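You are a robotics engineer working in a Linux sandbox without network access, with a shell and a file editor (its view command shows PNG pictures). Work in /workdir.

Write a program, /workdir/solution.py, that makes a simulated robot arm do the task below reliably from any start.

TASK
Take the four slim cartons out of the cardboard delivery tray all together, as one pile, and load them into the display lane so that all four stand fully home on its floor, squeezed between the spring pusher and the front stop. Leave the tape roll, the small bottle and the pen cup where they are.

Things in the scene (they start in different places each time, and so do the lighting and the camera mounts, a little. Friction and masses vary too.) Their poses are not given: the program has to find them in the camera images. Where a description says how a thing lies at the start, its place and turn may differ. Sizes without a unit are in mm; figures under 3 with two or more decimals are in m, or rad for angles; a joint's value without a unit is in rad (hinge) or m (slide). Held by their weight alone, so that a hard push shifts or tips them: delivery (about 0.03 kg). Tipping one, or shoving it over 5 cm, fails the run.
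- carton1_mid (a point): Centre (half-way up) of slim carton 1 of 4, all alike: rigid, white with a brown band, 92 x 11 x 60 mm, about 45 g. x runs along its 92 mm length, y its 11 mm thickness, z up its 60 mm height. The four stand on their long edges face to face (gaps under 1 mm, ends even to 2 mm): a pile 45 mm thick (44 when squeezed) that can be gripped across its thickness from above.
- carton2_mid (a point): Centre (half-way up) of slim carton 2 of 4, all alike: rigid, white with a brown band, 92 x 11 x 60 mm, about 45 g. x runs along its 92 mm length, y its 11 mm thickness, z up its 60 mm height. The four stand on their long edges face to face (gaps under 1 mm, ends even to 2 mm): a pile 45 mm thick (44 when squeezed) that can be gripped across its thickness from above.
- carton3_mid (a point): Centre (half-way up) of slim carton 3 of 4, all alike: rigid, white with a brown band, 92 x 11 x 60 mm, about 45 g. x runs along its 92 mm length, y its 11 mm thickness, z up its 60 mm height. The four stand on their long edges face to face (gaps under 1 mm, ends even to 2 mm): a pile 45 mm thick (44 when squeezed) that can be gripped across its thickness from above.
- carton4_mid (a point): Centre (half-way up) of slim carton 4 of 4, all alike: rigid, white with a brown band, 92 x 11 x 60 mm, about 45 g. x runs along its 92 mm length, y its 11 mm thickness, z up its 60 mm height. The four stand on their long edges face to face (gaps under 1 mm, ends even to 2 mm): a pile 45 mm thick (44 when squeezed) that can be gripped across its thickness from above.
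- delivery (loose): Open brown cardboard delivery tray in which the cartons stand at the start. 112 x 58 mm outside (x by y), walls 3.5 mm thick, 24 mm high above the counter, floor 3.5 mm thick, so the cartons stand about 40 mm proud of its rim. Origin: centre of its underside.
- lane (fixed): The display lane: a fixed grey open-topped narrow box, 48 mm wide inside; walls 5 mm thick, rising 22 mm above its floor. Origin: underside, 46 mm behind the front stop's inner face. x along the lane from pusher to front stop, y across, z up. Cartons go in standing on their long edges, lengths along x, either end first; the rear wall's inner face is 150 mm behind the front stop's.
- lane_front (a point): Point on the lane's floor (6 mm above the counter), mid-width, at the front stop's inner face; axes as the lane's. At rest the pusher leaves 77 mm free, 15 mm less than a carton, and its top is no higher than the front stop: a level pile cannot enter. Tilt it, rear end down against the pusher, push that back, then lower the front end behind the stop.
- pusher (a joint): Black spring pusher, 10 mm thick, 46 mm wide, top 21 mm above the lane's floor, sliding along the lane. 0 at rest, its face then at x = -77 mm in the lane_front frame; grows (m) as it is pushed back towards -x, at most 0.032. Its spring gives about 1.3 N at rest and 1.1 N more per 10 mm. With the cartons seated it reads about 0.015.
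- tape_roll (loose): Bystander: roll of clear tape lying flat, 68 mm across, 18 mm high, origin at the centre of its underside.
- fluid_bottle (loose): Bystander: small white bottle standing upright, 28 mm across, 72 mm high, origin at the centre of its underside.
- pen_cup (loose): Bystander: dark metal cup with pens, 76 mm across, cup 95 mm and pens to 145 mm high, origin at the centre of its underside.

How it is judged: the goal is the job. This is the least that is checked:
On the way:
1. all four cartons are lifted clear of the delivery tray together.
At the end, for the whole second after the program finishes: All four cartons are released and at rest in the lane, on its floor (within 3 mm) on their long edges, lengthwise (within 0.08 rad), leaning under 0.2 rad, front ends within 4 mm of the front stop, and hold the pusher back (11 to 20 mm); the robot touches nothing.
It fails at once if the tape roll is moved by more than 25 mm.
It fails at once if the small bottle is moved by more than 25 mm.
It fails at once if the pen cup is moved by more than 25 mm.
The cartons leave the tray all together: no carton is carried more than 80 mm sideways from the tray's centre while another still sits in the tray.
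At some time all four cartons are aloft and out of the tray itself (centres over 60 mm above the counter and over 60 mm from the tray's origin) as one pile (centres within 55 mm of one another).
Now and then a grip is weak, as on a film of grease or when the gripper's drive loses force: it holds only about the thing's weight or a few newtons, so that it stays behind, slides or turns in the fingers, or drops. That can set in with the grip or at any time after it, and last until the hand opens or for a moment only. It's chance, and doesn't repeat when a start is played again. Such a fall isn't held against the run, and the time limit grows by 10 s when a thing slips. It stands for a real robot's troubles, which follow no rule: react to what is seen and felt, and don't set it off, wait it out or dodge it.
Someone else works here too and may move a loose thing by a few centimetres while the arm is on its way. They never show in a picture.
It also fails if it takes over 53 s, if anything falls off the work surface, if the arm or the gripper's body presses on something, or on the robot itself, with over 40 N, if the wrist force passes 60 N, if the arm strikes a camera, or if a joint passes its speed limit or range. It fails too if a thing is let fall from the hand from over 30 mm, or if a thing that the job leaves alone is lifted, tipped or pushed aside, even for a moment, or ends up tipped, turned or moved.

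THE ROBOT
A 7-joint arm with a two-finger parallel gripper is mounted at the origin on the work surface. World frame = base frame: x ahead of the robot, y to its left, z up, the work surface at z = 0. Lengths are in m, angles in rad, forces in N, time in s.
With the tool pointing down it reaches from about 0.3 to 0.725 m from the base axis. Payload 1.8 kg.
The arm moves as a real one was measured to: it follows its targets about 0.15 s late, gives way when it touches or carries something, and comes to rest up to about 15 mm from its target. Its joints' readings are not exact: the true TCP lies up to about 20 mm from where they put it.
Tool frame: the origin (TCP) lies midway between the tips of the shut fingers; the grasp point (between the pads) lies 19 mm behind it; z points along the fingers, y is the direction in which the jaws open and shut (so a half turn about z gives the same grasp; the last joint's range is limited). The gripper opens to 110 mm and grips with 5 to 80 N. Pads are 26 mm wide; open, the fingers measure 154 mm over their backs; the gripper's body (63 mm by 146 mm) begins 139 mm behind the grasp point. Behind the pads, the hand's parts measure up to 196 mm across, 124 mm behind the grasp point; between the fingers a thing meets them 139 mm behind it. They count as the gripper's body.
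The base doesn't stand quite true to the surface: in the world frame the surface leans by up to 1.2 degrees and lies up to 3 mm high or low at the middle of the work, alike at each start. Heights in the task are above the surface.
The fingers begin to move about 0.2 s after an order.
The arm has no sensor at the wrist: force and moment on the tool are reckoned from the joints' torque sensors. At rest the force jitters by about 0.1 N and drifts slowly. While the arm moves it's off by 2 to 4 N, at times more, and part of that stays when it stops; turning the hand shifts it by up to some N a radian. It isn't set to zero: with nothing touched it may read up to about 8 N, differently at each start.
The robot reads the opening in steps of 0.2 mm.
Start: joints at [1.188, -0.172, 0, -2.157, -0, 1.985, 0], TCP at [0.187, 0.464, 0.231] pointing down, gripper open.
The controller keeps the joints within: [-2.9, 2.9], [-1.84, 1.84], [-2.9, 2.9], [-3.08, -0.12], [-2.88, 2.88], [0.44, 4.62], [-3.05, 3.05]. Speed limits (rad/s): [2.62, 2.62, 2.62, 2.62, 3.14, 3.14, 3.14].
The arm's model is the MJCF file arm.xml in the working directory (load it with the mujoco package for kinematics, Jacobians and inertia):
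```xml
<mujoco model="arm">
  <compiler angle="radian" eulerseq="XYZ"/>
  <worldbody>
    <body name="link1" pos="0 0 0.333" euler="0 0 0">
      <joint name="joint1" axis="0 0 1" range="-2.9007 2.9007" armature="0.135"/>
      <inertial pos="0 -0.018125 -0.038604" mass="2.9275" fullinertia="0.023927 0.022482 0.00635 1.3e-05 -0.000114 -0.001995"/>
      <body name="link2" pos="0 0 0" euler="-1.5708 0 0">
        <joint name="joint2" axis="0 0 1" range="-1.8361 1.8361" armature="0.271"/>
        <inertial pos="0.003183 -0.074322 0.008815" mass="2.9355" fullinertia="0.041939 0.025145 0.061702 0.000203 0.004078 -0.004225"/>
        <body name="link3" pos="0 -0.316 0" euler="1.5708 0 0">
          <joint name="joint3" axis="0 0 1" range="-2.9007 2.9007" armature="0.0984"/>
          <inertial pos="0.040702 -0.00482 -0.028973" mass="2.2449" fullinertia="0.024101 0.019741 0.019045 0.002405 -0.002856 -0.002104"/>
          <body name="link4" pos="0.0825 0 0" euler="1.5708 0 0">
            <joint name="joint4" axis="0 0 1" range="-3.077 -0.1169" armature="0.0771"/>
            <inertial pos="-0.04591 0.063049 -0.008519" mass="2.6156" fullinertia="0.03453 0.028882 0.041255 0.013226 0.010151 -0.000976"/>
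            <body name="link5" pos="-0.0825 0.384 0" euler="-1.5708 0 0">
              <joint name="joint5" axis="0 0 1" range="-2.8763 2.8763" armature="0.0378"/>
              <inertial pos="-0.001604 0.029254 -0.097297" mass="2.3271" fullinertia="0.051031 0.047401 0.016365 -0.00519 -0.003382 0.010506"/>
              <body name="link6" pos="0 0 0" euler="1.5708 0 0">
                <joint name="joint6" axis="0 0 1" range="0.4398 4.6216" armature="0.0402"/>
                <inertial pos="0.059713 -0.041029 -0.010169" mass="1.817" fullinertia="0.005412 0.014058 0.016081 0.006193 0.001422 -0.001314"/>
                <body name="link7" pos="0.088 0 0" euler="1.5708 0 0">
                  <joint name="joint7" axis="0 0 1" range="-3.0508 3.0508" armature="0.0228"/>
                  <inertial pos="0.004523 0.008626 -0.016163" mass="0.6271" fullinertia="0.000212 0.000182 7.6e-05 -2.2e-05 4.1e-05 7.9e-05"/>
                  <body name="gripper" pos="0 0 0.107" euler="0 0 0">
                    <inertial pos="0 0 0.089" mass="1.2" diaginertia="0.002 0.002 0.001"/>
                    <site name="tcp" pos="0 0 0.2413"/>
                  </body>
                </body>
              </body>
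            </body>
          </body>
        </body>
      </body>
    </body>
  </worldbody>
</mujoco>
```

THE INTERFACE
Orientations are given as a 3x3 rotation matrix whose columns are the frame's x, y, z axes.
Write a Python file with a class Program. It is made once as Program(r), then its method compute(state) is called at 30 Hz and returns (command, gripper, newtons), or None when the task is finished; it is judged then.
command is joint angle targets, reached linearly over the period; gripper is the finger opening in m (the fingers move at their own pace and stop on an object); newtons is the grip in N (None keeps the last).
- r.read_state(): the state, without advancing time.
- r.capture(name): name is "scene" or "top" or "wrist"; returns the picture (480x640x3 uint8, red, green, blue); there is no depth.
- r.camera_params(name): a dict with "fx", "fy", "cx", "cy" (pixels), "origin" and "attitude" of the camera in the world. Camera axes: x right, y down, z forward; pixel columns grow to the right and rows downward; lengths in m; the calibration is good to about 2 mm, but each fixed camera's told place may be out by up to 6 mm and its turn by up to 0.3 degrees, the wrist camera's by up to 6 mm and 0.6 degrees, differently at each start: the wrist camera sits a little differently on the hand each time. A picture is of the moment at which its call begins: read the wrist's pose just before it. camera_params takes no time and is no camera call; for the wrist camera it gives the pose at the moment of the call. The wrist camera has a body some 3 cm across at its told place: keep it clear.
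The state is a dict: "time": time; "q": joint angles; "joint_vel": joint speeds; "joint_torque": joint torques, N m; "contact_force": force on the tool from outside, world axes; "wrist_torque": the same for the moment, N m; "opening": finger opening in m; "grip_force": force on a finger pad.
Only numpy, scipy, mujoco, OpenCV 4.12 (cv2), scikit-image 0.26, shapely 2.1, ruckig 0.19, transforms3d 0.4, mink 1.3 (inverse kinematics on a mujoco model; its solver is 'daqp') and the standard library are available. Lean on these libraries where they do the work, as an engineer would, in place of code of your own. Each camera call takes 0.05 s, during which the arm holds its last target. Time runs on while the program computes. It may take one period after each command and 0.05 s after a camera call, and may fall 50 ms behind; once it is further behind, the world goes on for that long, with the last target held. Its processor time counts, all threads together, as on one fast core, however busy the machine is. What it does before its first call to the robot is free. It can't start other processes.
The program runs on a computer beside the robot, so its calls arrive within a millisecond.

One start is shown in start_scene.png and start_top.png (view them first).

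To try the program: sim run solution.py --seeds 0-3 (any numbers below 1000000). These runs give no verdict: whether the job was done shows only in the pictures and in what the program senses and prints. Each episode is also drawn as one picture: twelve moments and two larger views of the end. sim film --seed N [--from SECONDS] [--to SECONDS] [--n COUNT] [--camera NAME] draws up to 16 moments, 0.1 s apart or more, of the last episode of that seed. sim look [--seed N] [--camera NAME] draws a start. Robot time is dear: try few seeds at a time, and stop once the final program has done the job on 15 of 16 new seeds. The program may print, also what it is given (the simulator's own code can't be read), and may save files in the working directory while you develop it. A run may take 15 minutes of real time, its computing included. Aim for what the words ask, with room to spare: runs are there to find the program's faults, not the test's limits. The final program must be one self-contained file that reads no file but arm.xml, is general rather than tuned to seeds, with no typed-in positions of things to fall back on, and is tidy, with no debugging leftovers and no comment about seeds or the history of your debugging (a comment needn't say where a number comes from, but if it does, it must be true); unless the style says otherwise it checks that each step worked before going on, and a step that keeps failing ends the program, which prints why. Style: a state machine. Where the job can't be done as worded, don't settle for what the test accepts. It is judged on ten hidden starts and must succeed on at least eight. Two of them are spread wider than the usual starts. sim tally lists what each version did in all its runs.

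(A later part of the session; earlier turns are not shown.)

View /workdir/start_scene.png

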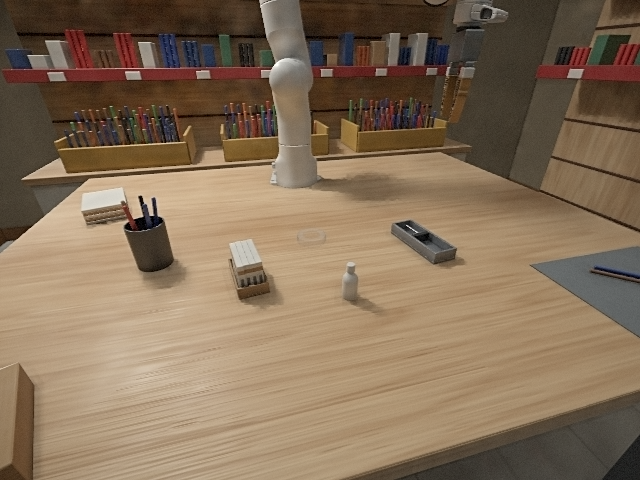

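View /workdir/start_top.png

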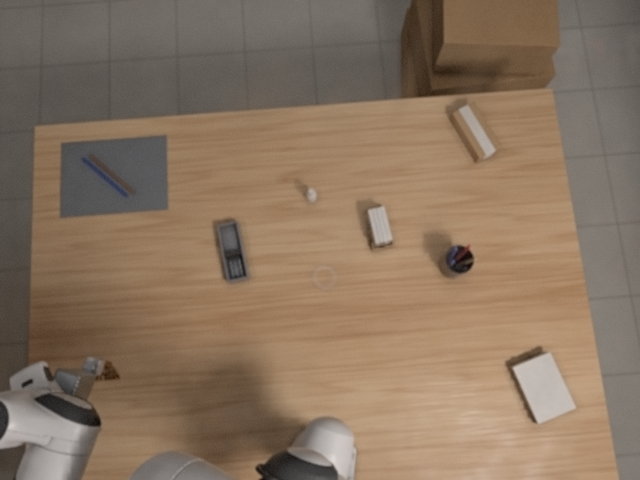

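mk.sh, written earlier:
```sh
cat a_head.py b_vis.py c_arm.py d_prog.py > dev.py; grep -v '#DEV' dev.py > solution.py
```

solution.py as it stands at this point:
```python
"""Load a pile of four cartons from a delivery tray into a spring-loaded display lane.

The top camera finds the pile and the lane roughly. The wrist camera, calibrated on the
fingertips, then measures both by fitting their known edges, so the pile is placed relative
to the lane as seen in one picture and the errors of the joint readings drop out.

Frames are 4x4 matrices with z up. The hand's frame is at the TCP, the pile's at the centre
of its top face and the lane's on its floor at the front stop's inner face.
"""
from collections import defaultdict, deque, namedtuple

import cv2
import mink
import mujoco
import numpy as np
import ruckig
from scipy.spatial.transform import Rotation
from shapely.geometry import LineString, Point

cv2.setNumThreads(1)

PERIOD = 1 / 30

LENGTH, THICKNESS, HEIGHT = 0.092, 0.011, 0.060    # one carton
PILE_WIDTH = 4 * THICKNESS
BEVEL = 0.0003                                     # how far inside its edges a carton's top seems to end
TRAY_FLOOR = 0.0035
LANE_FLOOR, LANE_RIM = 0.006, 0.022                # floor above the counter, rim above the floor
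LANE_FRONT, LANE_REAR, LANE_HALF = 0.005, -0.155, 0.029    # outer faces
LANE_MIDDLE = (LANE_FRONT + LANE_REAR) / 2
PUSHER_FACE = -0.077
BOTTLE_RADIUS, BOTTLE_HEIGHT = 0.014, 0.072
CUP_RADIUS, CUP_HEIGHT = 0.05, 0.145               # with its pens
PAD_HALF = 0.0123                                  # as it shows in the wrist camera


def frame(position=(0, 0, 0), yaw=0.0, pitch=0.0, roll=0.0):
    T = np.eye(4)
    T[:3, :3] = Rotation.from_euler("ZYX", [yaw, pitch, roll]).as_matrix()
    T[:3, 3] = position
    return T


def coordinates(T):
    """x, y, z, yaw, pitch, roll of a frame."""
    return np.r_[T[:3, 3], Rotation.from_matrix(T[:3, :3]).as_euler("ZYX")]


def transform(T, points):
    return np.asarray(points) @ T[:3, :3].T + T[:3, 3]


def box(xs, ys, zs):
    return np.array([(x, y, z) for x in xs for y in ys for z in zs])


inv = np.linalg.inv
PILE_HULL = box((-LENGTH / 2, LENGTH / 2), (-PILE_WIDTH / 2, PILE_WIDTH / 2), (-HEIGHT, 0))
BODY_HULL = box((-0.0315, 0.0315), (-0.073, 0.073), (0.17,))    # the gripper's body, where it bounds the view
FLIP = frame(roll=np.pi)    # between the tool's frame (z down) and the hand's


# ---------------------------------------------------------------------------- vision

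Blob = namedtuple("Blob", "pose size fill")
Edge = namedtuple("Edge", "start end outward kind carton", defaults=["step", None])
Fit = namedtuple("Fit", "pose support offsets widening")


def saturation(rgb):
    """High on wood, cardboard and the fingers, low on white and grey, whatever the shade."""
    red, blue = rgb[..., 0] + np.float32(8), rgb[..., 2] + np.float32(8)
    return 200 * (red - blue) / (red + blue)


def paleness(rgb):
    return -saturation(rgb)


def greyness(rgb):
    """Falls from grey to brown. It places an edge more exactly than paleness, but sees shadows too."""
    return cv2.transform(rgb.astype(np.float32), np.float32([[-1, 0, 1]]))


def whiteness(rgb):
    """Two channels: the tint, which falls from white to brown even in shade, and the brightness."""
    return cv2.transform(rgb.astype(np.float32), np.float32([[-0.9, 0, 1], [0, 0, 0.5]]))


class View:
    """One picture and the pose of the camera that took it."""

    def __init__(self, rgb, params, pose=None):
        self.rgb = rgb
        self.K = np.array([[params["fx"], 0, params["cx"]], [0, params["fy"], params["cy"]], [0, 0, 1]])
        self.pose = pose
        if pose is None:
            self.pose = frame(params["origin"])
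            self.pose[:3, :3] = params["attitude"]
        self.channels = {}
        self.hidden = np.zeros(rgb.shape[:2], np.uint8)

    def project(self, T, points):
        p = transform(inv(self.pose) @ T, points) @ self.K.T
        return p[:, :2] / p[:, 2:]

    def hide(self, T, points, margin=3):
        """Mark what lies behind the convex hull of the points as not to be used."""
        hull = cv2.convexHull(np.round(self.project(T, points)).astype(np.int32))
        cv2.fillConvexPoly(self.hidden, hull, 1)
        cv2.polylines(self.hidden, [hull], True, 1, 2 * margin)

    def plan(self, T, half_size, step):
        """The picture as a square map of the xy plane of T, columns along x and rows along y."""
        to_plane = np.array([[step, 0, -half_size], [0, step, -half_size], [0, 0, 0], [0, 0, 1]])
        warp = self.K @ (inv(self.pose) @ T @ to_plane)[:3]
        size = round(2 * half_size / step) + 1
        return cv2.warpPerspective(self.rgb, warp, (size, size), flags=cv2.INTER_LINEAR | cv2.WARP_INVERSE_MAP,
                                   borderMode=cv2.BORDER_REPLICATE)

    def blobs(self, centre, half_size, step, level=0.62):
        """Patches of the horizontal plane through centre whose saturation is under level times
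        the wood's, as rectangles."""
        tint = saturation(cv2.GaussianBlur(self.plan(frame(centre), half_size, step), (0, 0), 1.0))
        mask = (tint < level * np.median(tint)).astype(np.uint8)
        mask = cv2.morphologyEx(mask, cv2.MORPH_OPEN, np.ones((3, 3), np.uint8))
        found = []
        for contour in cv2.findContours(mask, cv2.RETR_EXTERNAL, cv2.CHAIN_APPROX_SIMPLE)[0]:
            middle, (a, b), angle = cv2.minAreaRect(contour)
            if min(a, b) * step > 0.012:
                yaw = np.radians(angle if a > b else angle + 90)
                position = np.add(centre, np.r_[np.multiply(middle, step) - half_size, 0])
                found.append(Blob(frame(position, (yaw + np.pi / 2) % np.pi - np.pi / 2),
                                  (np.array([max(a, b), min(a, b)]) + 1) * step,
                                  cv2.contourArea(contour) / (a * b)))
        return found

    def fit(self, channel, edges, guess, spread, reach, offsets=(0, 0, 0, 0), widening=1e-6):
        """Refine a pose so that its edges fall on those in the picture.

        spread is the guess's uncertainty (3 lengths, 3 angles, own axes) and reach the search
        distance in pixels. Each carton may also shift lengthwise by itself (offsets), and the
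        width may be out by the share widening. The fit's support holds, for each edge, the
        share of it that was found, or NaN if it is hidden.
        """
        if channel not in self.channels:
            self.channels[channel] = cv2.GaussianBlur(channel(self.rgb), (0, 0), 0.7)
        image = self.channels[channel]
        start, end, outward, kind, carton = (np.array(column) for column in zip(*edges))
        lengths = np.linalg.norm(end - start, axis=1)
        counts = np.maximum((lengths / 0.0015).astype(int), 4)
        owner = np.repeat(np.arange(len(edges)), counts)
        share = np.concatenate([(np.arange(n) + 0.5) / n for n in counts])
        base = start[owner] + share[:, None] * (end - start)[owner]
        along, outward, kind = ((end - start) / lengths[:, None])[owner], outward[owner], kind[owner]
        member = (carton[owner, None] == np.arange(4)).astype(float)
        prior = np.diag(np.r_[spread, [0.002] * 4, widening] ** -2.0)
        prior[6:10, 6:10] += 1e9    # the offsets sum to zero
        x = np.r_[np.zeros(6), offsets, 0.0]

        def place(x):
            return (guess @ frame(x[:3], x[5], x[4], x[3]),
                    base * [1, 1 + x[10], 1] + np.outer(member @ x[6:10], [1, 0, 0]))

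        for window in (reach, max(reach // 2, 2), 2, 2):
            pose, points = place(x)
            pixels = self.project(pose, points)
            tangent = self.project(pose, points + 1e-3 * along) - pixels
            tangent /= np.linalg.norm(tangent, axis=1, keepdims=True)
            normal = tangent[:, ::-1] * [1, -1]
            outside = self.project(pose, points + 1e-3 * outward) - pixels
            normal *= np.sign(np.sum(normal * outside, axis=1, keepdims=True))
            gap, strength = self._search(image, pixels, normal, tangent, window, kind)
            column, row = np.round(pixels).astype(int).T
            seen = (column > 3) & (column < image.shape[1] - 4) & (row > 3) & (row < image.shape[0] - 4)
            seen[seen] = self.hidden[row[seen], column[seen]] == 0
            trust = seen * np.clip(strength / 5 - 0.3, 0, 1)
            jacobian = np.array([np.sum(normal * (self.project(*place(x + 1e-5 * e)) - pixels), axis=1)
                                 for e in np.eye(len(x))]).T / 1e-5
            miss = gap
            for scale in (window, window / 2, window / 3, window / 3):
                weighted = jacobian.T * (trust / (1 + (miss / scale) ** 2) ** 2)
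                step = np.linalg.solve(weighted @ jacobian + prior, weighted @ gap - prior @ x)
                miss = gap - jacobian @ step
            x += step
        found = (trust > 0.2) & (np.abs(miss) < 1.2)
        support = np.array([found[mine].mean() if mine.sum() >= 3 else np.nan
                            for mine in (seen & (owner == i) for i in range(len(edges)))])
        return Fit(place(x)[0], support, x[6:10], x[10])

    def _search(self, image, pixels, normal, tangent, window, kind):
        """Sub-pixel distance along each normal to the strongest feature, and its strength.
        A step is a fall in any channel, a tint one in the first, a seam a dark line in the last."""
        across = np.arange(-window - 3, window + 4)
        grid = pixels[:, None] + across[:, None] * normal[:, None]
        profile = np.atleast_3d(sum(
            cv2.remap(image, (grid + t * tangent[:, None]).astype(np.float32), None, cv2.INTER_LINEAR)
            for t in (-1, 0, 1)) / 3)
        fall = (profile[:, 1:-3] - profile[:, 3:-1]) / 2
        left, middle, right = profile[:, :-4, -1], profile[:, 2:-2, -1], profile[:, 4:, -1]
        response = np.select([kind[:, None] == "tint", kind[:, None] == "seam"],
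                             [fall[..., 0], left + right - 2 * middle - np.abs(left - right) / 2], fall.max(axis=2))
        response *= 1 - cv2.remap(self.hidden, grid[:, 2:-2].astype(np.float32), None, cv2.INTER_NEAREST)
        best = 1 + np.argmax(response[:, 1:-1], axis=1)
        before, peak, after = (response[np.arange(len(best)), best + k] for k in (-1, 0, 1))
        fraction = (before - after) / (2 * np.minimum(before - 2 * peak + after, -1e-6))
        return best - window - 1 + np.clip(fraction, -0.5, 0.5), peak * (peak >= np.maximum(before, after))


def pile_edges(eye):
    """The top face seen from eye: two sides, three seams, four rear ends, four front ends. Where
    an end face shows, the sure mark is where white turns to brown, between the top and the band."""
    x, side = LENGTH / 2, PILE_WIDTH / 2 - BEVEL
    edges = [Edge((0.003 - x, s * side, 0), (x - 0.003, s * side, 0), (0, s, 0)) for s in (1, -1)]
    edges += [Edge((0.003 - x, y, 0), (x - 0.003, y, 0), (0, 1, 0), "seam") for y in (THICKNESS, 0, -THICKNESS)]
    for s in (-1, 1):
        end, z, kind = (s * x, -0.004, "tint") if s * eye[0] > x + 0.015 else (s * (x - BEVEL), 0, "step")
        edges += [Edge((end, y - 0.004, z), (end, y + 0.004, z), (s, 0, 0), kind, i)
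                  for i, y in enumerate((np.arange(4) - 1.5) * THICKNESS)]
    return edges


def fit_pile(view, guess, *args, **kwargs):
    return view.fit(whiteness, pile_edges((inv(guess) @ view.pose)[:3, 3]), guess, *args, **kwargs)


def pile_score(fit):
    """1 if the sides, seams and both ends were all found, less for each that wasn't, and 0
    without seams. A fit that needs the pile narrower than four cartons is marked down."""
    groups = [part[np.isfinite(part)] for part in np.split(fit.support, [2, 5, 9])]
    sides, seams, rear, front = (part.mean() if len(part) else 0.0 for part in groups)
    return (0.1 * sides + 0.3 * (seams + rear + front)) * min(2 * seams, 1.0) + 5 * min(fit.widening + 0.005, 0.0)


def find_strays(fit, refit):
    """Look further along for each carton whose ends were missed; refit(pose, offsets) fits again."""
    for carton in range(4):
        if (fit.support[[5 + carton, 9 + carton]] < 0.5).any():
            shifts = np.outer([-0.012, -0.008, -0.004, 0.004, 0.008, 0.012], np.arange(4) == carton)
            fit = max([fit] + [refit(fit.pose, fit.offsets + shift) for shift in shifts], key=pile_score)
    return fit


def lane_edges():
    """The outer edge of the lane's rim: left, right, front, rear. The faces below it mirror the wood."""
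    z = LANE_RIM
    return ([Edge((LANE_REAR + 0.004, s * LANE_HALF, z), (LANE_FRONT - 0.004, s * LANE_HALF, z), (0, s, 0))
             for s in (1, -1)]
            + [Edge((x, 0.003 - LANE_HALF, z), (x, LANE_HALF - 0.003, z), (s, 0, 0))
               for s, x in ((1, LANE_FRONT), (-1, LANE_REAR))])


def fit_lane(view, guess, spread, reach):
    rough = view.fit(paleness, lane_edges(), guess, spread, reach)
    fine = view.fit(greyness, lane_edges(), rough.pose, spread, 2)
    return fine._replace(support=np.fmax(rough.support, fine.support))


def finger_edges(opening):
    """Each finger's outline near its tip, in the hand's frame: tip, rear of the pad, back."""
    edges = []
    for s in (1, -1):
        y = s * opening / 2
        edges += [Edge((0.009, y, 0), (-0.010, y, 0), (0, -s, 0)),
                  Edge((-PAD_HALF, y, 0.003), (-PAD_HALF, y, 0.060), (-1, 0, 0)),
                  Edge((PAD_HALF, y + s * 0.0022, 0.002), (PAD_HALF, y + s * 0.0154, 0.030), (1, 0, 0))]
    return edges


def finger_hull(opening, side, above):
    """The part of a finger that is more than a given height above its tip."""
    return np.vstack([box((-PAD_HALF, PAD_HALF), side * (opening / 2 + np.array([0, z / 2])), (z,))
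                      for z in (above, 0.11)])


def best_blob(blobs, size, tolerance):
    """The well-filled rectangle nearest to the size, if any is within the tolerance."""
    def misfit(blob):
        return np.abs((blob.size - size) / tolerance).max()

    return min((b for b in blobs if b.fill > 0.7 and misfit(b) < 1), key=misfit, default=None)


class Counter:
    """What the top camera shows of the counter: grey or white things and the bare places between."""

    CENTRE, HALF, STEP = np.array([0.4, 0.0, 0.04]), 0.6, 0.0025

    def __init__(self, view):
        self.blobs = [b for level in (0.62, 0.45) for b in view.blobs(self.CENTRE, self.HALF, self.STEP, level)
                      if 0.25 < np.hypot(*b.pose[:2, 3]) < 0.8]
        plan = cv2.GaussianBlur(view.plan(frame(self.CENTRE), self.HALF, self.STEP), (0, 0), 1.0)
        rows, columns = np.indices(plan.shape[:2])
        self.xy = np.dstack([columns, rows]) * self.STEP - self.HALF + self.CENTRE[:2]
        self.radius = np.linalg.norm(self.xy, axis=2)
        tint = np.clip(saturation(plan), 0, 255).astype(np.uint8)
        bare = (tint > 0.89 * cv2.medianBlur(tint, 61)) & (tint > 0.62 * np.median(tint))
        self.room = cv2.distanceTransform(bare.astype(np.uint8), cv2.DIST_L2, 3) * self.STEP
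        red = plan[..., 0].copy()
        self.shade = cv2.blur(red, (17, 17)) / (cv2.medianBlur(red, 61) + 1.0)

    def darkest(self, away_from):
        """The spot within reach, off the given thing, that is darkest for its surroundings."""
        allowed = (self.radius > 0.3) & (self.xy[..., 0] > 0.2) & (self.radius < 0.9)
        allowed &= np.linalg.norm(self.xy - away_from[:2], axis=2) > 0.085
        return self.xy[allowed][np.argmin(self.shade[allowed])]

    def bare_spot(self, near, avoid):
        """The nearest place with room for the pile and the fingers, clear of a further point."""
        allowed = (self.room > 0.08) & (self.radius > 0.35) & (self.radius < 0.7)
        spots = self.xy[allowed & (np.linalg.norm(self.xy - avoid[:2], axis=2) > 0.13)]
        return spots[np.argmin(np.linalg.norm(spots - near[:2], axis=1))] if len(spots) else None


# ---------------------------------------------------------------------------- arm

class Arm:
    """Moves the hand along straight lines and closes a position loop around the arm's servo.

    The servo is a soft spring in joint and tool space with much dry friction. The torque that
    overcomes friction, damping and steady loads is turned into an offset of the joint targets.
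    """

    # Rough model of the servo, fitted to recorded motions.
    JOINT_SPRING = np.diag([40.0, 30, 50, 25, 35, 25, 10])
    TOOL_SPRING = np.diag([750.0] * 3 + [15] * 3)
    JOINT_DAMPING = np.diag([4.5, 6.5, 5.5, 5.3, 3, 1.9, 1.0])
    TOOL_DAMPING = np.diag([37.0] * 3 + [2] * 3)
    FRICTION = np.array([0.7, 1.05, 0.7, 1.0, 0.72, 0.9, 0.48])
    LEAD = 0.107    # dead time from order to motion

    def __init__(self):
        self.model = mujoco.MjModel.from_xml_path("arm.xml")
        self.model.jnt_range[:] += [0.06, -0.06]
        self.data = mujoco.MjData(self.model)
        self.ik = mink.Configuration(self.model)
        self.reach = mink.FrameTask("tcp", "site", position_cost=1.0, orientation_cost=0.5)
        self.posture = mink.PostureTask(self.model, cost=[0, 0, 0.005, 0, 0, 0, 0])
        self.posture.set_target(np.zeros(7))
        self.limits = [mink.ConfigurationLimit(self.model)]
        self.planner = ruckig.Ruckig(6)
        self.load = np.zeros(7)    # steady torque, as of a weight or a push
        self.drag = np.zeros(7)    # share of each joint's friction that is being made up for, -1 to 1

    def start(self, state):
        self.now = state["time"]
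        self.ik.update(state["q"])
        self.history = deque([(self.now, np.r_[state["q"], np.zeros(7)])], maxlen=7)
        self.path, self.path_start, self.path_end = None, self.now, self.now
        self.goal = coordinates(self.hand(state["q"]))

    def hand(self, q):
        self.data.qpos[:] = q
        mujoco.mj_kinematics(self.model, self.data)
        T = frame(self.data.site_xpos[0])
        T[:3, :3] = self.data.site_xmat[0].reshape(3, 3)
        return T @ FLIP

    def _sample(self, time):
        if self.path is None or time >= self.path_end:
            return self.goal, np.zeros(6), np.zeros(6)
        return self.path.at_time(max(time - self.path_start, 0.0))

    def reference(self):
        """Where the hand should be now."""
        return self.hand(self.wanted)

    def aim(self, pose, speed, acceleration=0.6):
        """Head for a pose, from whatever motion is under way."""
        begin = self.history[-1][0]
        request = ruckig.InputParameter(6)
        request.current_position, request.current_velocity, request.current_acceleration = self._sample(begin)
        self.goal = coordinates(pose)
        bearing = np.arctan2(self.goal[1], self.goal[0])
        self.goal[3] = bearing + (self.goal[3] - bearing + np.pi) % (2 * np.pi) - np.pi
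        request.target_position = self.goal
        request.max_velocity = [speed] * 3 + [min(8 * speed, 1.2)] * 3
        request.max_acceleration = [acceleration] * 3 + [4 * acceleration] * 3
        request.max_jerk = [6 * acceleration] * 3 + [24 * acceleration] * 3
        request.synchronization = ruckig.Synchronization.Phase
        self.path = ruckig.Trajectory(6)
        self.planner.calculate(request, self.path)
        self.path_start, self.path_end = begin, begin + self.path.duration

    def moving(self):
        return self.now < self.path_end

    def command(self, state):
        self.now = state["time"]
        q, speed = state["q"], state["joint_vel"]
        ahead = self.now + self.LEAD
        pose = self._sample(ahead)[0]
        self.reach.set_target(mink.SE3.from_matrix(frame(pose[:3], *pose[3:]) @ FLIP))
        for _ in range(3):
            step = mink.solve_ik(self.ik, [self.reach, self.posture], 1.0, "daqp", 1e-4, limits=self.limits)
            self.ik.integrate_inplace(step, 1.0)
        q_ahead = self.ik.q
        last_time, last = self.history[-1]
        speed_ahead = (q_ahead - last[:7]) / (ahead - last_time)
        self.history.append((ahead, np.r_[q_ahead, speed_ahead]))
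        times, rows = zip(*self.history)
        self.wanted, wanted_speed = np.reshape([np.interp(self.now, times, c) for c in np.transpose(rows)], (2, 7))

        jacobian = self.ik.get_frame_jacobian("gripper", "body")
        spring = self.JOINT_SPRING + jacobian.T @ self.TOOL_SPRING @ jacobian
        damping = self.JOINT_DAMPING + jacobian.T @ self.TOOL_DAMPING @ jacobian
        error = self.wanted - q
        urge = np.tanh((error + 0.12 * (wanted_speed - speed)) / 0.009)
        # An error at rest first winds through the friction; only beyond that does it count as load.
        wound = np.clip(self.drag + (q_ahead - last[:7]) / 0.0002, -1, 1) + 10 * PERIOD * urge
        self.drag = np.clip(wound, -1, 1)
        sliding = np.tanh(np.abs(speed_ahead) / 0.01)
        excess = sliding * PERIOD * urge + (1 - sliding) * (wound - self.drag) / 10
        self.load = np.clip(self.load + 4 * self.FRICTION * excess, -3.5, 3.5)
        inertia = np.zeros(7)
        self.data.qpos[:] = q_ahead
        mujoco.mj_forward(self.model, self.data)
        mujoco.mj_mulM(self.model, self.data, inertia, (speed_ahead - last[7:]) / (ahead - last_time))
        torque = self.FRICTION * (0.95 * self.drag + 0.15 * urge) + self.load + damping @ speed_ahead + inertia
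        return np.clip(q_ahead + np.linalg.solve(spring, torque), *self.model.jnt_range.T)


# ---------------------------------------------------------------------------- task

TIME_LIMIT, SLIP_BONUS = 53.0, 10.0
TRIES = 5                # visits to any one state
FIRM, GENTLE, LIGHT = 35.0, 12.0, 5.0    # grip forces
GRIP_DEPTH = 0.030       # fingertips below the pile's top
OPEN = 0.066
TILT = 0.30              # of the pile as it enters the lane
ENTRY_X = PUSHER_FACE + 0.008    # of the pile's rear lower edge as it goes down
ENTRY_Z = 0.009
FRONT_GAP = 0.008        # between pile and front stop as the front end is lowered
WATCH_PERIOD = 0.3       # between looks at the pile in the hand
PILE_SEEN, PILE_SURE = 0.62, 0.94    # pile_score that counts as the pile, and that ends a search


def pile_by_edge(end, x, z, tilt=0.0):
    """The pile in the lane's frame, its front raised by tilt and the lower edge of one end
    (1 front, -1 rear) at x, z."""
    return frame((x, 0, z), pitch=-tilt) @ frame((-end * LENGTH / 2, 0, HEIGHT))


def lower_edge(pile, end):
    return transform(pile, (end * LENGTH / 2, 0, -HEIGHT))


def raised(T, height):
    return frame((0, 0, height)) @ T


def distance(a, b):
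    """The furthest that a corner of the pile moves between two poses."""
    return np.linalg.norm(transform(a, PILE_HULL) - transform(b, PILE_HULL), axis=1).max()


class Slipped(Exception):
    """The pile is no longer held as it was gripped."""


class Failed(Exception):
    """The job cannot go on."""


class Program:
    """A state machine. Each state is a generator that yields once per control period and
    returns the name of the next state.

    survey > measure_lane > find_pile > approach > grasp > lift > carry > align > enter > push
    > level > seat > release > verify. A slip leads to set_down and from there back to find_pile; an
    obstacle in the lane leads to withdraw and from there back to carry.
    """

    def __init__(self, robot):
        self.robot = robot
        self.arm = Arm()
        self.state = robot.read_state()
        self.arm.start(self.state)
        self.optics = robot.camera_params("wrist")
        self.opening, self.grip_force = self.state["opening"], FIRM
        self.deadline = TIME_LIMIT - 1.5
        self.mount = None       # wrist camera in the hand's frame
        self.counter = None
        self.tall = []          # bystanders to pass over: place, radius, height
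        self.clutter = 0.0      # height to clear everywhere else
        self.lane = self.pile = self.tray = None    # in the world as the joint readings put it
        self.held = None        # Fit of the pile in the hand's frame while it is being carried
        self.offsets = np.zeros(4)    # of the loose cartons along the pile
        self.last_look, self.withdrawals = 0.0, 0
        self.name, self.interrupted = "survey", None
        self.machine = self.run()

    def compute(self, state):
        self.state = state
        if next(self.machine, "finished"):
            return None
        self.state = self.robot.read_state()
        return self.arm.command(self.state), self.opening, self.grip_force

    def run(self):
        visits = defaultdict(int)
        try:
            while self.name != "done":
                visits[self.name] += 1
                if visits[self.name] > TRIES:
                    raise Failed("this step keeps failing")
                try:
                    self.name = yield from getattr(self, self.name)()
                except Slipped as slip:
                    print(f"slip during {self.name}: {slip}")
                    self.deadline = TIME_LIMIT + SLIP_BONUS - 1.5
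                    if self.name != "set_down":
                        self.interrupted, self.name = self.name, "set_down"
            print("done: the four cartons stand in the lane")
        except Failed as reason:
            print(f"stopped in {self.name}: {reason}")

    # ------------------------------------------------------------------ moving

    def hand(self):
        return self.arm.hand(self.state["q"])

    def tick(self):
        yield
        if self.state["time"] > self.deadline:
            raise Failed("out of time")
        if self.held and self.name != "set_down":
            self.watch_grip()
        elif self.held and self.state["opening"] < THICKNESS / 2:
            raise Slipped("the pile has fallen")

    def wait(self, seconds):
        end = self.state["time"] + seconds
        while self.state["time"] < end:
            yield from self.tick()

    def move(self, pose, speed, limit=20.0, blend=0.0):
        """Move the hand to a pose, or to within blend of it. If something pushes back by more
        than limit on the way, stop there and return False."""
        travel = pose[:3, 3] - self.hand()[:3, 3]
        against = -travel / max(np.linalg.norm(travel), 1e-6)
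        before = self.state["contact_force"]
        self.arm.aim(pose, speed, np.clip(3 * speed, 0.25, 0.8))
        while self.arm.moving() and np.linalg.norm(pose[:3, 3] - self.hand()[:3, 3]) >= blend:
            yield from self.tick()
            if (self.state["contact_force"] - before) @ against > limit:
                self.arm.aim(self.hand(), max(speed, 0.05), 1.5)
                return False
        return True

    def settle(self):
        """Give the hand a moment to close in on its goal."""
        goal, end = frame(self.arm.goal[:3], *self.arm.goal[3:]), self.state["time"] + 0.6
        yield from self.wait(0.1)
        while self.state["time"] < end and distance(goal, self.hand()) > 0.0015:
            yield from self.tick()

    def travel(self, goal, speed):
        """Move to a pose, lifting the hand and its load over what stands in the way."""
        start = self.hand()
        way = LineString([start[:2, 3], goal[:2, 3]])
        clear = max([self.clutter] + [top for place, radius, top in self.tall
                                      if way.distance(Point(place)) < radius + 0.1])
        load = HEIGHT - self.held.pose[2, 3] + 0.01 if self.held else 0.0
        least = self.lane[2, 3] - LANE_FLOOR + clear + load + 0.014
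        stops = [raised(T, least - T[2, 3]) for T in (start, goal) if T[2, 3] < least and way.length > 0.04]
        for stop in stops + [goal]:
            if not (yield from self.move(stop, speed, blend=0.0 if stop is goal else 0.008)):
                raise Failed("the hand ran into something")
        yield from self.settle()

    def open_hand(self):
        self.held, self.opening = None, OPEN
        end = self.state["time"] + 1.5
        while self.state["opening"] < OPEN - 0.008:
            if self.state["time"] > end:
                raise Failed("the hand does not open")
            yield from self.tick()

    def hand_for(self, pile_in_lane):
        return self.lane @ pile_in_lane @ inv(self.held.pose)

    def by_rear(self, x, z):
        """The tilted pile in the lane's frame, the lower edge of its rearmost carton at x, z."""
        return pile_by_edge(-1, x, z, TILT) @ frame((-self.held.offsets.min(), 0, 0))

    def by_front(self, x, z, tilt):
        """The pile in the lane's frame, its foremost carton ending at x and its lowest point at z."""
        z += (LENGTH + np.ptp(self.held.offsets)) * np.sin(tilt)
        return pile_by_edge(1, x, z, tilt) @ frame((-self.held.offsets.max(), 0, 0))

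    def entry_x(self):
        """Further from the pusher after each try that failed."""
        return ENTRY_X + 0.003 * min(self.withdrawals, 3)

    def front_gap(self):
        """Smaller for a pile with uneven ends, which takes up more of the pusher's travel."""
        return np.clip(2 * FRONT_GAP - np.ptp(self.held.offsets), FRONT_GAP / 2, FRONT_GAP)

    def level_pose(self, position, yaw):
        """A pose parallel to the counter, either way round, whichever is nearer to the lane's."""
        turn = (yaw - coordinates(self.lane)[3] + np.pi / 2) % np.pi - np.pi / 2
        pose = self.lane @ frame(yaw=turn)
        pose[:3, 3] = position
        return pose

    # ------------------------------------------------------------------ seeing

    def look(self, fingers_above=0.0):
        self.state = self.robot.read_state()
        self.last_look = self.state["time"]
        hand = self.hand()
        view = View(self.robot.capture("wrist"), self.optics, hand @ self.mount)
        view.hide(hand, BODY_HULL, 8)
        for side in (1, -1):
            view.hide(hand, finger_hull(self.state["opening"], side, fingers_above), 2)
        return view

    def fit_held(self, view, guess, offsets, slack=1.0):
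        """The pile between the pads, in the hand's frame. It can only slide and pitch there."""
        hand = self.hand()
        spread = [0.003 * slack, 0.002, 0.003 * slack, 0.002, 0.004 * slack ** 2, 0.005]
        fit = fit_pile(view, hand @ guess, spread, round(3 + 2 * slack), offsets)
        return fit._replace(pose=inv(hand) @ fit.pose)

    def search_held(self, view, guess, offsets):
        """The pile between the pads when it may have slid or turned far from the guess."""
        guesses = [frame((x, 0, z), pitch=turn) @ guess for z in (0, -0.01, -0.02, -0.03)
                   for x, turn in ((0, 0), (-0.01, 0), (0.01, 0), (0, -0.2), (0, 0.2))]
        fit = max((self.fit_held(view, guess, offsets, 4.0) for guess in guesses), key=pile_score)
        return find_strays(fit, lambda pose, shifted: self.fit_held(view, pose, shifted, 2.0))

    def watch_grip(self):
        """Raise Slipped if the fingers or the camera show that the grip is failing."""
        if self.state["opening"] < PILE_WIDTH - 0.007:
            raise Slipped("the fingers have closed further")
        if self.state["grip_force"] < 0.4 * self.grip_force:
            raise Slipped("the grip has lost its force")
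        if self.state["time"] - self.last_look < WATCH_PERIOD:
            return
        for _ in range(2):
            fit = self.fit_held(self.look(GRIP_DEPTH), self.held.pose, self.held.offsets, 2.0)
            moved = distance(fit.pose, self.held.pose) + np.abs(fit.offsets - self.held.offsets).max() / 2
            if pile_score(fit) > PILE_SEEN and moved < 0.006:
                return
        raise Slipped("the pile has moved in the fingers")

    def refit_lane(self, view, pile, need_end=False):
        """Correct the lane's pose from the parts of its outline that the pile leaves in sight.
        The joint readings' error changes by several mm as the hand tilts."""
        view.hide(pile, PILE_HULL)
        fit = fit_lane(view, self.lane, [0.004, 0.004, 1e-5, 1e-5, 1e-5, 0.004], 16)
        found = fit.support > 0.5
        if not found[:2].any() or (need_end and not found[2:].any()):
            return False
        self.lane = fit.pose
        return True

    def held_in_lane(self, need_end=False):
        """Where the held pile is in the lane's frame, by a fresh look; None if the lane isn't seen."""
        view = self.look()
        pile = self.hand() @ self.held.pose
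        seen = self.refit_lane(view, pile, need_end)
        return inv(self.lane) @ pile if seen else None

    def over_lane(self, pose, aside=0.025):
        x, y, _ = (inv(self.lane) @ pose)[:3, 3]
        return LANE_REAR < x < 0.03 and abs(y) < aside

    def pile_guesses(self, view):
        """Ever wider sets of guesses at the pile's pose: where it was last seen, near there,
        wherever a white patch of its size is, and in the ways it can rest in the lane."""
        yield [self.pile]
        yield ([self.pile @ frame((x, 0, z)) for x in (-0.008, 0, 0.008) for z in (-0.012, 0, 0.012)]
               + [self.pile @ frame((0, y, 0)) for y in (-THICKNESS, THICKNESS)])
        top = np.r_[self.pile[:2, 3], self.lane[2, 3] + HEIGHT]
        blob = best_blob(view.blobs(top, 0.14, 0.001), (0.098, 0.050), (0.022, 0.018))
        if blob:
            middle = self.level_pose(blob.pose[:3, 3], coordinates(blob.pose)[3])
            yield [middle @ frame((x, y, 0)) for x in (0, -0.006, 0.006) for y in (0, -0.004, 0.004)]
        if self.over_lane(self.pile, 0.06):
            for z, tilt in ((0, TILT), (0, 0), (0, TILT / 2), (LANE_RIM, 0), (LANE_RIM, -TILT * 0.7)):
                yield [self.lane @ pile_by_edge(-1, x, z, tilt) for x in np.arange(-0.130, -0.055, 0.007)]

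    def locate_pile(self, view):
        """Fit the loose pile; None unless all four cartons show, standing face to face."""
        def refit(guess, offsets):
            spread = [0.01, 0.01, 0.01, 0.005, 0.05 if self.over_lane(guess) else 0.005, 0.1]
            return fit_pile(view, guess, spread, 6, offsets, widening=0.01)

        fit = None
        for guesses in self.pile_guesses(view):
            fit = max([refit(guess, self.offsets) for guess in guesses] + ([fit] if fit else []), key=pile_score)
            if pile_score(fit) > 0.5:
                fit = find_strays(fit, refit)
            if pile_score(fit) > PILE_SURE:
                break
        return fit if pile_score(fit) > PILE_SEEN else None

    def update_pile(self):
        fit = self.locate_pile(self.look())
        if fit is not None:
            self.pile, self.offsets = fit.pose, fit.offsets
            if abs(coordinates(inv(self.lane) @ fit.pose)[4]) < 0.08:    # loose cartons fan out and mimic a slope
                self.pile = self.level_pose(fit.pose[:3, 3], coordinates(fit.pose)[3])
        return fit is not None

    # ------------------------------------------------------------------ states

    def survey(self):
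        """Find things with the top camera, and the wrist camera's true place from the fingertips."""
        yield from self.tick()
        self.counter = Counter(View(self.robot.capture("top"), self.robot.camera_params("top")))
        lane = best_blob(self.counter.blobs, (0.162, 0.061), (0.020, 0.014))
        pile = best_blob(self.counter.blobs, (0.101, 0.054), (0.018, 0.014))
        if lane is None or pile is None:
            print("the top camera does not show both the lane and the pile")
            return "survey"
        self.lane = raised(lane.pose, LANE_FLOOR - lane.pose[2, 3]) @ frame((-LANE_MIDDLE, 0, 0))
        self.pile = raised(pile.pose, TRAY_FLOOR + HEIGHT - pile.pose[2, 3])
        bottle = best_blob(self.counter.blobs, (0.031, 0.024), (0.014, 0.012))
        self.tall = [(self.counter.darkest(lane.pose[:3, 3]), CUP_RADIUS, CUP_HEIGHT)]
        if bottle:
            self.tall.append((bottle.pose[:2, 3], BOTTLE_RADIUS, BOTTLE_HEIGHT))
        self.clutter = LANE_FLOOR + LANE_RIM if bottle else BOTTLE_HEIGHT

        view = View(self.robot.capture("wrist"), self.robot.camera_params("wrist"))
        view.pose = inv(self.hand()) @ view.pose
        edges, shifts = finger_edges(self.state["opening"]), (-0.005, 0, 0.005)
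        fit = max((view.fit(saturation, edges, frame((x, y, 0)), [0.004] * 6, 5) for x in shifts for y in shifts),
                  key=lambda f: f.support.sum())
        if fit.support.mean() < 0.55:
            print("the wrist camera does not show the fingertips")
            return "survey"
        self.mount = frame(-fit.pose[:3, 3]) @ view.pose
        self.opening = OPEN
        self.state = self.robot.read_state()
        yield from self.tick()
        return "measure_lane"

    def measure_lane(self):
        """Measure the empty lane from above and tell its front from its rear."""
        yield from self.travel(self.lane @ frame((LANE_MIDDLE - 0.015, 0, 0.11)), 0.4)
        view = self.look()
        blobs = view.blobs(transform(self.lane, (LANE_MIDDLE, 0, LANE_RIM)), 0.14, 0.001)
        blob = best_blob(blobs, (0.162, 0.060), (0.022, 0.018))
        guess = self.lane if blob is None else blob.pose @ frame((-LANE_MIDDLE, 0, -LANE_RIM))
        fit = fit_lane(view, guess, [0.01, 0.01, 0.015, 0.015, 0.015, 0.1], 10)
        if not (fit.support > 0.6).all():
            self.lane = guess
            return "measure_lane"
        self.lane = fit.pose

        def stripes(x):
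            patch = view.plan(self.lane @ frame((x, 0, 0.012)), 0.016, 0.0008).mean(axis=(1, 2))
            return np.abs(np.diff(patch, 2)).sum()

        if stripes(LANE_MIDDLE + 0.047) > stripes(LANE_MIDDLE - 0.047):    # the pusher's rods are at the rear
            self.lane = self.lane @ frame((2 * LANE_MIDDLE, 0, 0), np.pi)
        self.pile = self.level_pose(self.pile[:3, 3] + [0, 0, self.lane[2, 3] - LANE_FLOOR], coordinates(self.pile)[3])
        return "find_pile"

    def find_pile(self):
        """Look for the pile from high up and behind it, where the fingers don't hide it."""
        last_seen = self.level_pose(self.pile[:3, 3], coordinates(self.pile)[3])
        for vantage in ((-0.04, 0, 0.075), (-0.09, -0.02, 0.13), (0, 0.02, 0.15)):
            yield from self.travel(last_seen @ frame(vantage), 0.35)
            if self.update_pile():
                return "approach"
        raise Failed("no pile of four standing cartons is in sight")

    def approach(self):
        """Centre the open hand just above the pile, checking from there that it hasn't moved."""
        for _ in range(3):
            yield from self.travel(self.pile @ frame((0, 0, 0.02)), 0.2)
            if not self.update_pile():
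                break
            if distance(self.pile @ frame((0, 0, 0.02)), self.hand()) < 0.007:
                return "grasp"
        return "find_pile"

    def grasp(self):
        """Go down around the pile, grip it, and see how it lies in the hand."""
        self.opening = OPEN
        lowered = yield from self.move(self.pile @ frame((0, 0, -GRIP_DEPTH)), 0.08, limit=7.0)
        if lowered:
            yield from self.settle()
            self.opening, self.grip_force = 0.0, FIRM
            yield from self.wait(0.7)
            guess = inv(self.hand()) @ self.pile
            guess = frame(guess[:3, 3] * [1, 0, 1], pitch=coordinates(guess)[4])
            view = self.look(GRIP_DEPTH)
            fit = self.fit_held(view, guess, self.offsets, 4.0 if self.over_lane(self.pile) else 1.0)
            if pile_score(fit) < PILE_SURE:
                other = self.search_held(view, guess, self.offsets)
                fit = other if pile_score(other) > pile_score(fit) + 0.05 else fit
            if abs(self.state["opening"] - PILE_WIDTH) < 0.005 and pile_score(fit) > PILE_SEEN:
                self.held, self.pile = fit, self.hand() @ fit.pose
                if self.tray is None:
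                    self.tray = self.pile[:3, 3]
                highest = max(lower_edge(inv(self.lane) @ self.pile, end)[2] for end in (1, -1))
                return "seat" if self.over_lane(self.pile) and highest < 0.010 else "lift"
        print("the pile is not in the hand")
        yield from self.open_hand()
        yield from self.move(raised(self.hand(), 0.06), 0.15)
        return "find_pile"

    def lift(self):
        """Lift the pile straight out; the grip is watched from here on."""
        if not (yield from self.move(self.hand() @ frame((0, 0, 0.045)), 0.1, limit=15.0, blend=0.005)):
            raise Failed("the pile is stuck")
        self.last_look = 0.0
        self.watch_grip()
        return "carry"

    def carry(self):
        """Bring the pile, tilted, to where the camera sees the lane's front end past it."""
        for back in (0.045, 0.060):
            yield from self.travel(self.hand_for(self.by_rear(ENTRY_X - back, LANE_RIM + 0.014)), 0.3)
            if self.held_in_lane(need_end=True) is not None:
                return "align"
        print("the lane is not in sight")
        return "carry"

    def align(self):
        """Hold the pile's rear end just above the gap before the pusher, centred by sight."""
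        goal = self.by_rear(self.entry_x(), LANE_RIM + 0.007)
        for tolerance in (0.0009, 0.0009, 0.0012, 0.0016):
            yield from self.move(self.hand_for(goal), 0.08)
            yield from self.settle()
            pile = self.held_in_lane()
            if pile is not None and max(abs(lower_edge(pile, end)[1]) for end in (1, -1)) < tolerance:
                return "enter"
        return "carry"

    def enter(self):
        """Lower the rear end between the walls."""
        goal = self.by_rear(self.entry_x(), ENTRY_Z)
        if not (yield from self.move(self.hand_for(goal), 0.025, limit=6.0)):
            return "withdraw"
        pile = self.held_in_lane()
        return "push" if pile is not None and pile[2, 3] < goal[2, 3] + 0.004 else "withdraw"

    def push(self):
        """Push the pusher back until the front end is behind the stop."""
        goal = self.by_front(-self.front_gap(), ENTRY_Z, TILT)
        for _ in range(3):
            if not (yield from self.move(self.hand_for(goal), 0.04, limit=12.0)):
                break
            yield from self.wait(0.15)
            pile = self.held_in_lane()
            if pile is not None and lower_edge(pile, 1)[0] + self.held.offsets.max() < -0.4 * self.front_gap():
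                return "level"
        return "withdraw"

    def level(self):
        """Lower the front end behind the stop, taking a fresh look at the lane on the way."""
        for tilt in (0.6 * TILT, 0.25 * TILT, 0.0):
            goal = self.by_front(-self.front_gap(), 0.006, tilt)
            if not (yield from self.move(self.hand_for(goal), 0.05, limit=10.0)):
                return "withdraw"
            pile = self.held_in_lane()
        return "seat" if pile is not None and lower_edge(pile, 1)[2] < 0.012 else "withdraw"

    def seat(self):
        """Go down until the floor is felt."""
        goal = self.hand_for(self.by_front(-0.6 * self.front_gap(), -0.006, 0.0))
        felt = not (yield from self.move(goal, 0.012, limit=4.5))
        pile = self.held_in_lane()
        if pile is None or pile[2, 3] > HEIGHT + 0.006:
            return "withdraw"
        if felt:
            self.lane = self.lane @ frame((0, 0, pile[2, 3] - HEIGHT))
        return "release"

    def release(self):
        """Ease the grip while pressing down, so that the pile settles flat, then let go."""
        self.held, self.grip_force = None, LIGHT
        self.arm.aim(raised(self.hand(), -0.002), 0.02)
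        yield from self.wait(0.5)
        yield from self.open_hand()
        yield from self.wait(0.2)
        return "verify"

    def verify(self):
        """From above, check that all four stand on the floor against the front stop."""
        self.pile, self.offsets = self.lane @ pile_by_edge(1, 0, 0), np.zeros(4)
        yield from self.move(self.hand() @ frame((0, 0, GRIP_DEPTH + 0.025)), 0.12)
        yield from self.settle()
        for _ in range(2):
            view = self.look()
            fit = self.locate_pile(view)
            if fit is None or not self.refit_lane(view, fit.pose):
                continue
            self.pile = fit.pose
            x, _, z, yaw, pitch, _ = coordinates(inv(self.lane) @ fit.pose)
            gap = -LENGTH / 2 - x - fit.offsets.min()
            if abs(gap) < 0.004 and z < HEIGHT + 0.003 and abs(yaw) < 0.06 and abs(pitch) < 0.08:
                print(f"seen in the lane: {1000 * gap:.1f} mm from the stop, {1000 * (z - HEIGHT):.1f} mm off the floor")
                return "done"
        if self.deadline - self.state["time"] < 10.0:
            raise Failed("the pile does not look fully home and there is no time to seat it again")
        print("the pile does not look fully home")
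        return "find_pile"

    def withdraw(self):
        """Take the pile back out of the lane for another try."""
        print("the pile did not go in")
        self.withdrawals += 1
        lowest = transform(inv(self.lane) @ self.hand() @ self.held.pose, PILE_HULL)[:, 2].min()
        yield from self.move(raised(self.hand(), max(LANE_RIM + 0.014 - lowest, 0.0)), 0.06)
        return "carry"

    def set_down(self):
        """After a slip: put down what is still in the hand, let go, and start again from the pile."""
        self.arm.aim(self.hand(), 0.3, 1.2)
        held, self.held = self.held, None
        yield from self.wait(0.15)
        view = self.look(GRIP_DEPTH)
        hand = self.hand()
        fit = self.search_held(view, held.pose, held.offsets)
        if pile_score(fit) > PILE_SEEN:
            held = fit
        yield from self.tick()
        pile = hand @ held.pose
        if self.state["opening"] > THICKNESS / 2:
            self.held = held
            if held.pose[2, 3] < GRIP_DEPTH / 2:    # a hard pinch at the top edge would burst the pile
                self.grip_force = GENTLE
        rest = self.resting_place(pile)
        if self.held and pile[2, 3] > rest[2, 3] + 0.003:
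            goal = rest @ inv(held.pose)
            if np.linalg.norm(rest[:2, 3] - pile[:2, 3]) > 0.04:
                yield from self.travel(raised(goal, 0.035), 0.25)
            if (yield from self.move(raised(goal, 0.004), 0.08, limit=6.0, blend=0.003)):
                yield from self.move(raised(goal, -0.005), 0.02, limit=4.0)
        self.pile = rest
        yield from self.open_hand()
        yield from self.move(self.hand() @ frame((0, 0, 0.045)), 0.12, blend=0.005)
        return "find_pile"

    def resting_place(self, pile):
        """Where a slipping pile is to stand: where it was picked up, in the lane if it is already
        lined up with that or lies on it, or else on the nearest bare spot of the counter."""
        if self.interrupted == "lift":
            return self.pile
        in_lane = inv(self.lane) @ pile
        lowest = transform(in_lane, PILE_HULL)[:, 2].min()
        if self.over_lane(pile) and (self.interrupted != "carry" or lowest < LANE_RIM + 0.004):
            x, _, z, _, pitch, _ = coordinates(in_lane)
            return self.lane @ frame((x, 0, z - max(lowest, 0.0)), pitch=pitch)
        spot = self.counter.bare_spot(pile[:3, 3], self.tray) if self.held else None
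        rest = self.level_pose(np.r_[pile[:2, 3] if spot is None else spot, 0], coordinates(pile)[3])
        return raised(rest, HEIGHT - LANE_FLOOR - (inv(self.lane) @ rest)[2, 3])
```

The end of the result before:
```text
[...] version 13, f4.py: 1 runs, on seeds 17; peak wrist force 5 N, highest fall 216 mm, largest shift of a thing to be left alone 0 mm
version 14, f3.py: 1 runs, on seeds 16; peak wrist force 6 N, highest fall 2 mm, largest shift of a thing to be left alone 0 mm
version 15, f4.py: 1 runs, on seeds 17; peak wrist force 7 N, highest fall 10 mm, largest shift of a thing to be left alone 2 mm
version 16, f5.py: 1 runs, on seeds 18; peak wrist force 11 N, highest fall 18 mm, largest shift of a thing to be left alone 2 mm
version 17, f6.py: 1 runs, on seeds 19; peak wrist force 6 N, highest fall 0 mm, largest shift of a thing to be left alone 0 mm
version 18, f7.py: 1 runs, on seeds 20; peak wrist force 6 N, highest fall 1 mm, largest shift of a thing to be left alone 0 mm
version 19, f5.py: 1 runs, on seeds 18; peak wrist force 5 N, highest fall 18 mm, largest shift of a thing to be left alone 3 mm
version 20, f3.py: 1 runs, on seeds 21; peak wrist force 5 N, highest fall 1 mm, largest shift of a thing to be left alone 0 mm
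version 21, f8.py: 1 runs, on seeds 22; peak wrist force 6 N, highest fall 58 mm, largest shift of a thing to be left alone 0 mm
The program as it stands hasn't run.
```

```bash
cd /workdir && python - <<'E'
import re
p='c_arm.py';s=open(p).read()
s=s.replace('''    def reference(self):
        """Where the hand should be now."""
        return self.hand(self.wanted)

''','')
s=s.replace("self.wanted, wanted_speed = np.reshape([np.interp(self.now, times, c) for c in np.transpose(rows)], (2, 7))\n","wanted, wanted_speed = np.reshape([np.interp(self.now, times, c) for c in np.transpose(rows)], (2, 7))\n        self.wanted=wanted  #DEV\n")
s=s.replace("error = self.wanted - q","error = wanted - q")
open(p,'w').write(s)
p='d_prog.py';s=open(p).read()
s=s.replace('''                print(f"seen in the lane: {1000 * gap:.1f} mm from the stop, {1000 * (z - HEIGHT):.1f} mm off the floor")
''','''                print(f"seen {1000 * gap:.1f} mm from the front stop and {1000 * (z - HEIGHT):.1f} mm off the floor")
''')
s=s.replace('''    > level > seat > release > verify. A slip leads to set_down and from there back to find_pile; an
    obstacle in the lane leads to withdraw and from there back to carry.''','''    > level > seat > release > verify. A slip leads to set_down and from there back to find_pile;
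    an obstacle in the lane leads to withdraw and from there back to carry.''')
s=s.replace('''see how it lies in the hand."""
        self.opening = OPEN
''','''see how it lies in the hand."""
''')
open(p,'w').write(s)
E
sh mk.sh; awk 'length>120' solution.py; grep -n "DEV\|SIDE\|reference" solution.py; grep -n -A22 "def locate_pile" solution.py | tail -12; grep -n -B3 -A14 "def update_pile" solution.py; rm -f d/v_* d/run_*; sim run solution.py --seeds 100-103
```

```text
692-            if pile_score(fit) > PILE_SURE:
693-                break
694-        return fit if pile_score(fit) > PILE_SEEN else None
695-
696-    def update_pile(self):
697-        fit = self.locate_pile(self.look())
698-        if fit is not None:
699-            self.pile, self.offsets = fit.pose, fit.offsets
700-            if abs(coordinates(inv(self.lane) @ fit.pose)[4]) < 0.08:    # loose cartons fan out and mimic a slope
701-                self.pile = self.level_pose(fit.pose[:3, 3], coordinates(fit.pose)[3])
702-        return fit is not None
703-
693-                break
694-        return fit if pile_score(fit) > PILE_SEEN else None
695-
696:    def update_pile(self):
697-        fit = self.locate_pile(self.look())
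698-        if fit is not None:
699-            self.pile, self.offsets = fit.pose, fit.offsets
700-            if abs(coordinates(inv(self.lane) @ fit.pose)[4]) < 0.08:    # loose cartons fan out and mimic a slope
701-                self.pile = self.level_pose(fit.pose[:3, 3], coordinates(fit.pose)[3])
702-        return fit is not None
703-
704-    # ------------------------------------------------------------------ states
705-
706-    def survey(self):
707-        """Find things with the top camera, and the wrist camera's true place from the fingertips."""
708-        yield from self.tick()
709-        self.counter = Counter(View(self.robot.capture("top"), self.robot.camera_params("top")))
710-        lane = best_blob(self.counter.blobs, (0.162, 0.061), (0.020, 0.014))
seed 100: ran (32.43 s, 0.05 s of it while the program computed)
  peaks (forces smoothed over 0.04 s; joint_speed as a share of its limit): {'wrist_N': 7.21, 'joint_speed': 0.45}
  printed:
    the pile does not look fully home
    seen 2.3 mm from the front stop and 1.5 mm off the floor
    done: the four cartons stand in the lane
seed 101: ran (21.98 s, 0.05 s of it while the program computed)
  peaks (forces smoothed over 0.04 s; joint_speed as a share of its limit): {'wrist_N': 4.78, 'joint_speed': 0.44}
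  printed:
    seen 1.3 mm from the front stop and 2.2 mm off the floor
    done: the four cartons stand in the lane
seed 102: ran (31.97 s, 0.1 s of it while the program computed)
  peaks (forces smoothed over 0.04 s; joint_speed as a share of its limit): {'wrist_N': 6.63, 'joint_speed': 0.45}
  printed:
    the pile does not look fully home
    seen 1.6 mm from the front stop and 0.2 mm off the floor
    done: the four cartons stand in the lane
seed 103: ran (29.6 s, 0.28 s of it while the program computed)
  peaks (forces smoothed over 0.04 s; joint_speed as a share of its limit): {'wrist_N': 9.67, 'joint_speed': 0.44}
  printed:
    the pile does not look fully home
    seen 2.3 mm from the front stop and 2.2 mm off the floor
    done: the four cartons stand in the lane
seed 100 drawn, picture: /workdir/pics/film_47_100.png
seed 101 drawn, picture: /workdir/pics/film_47_101.png
seed 102 drawn, picture: /workdir/pics/film_47_102.png
seed 103 drawn, picture: /workdir/pics/film_47_103.png
4 run
```

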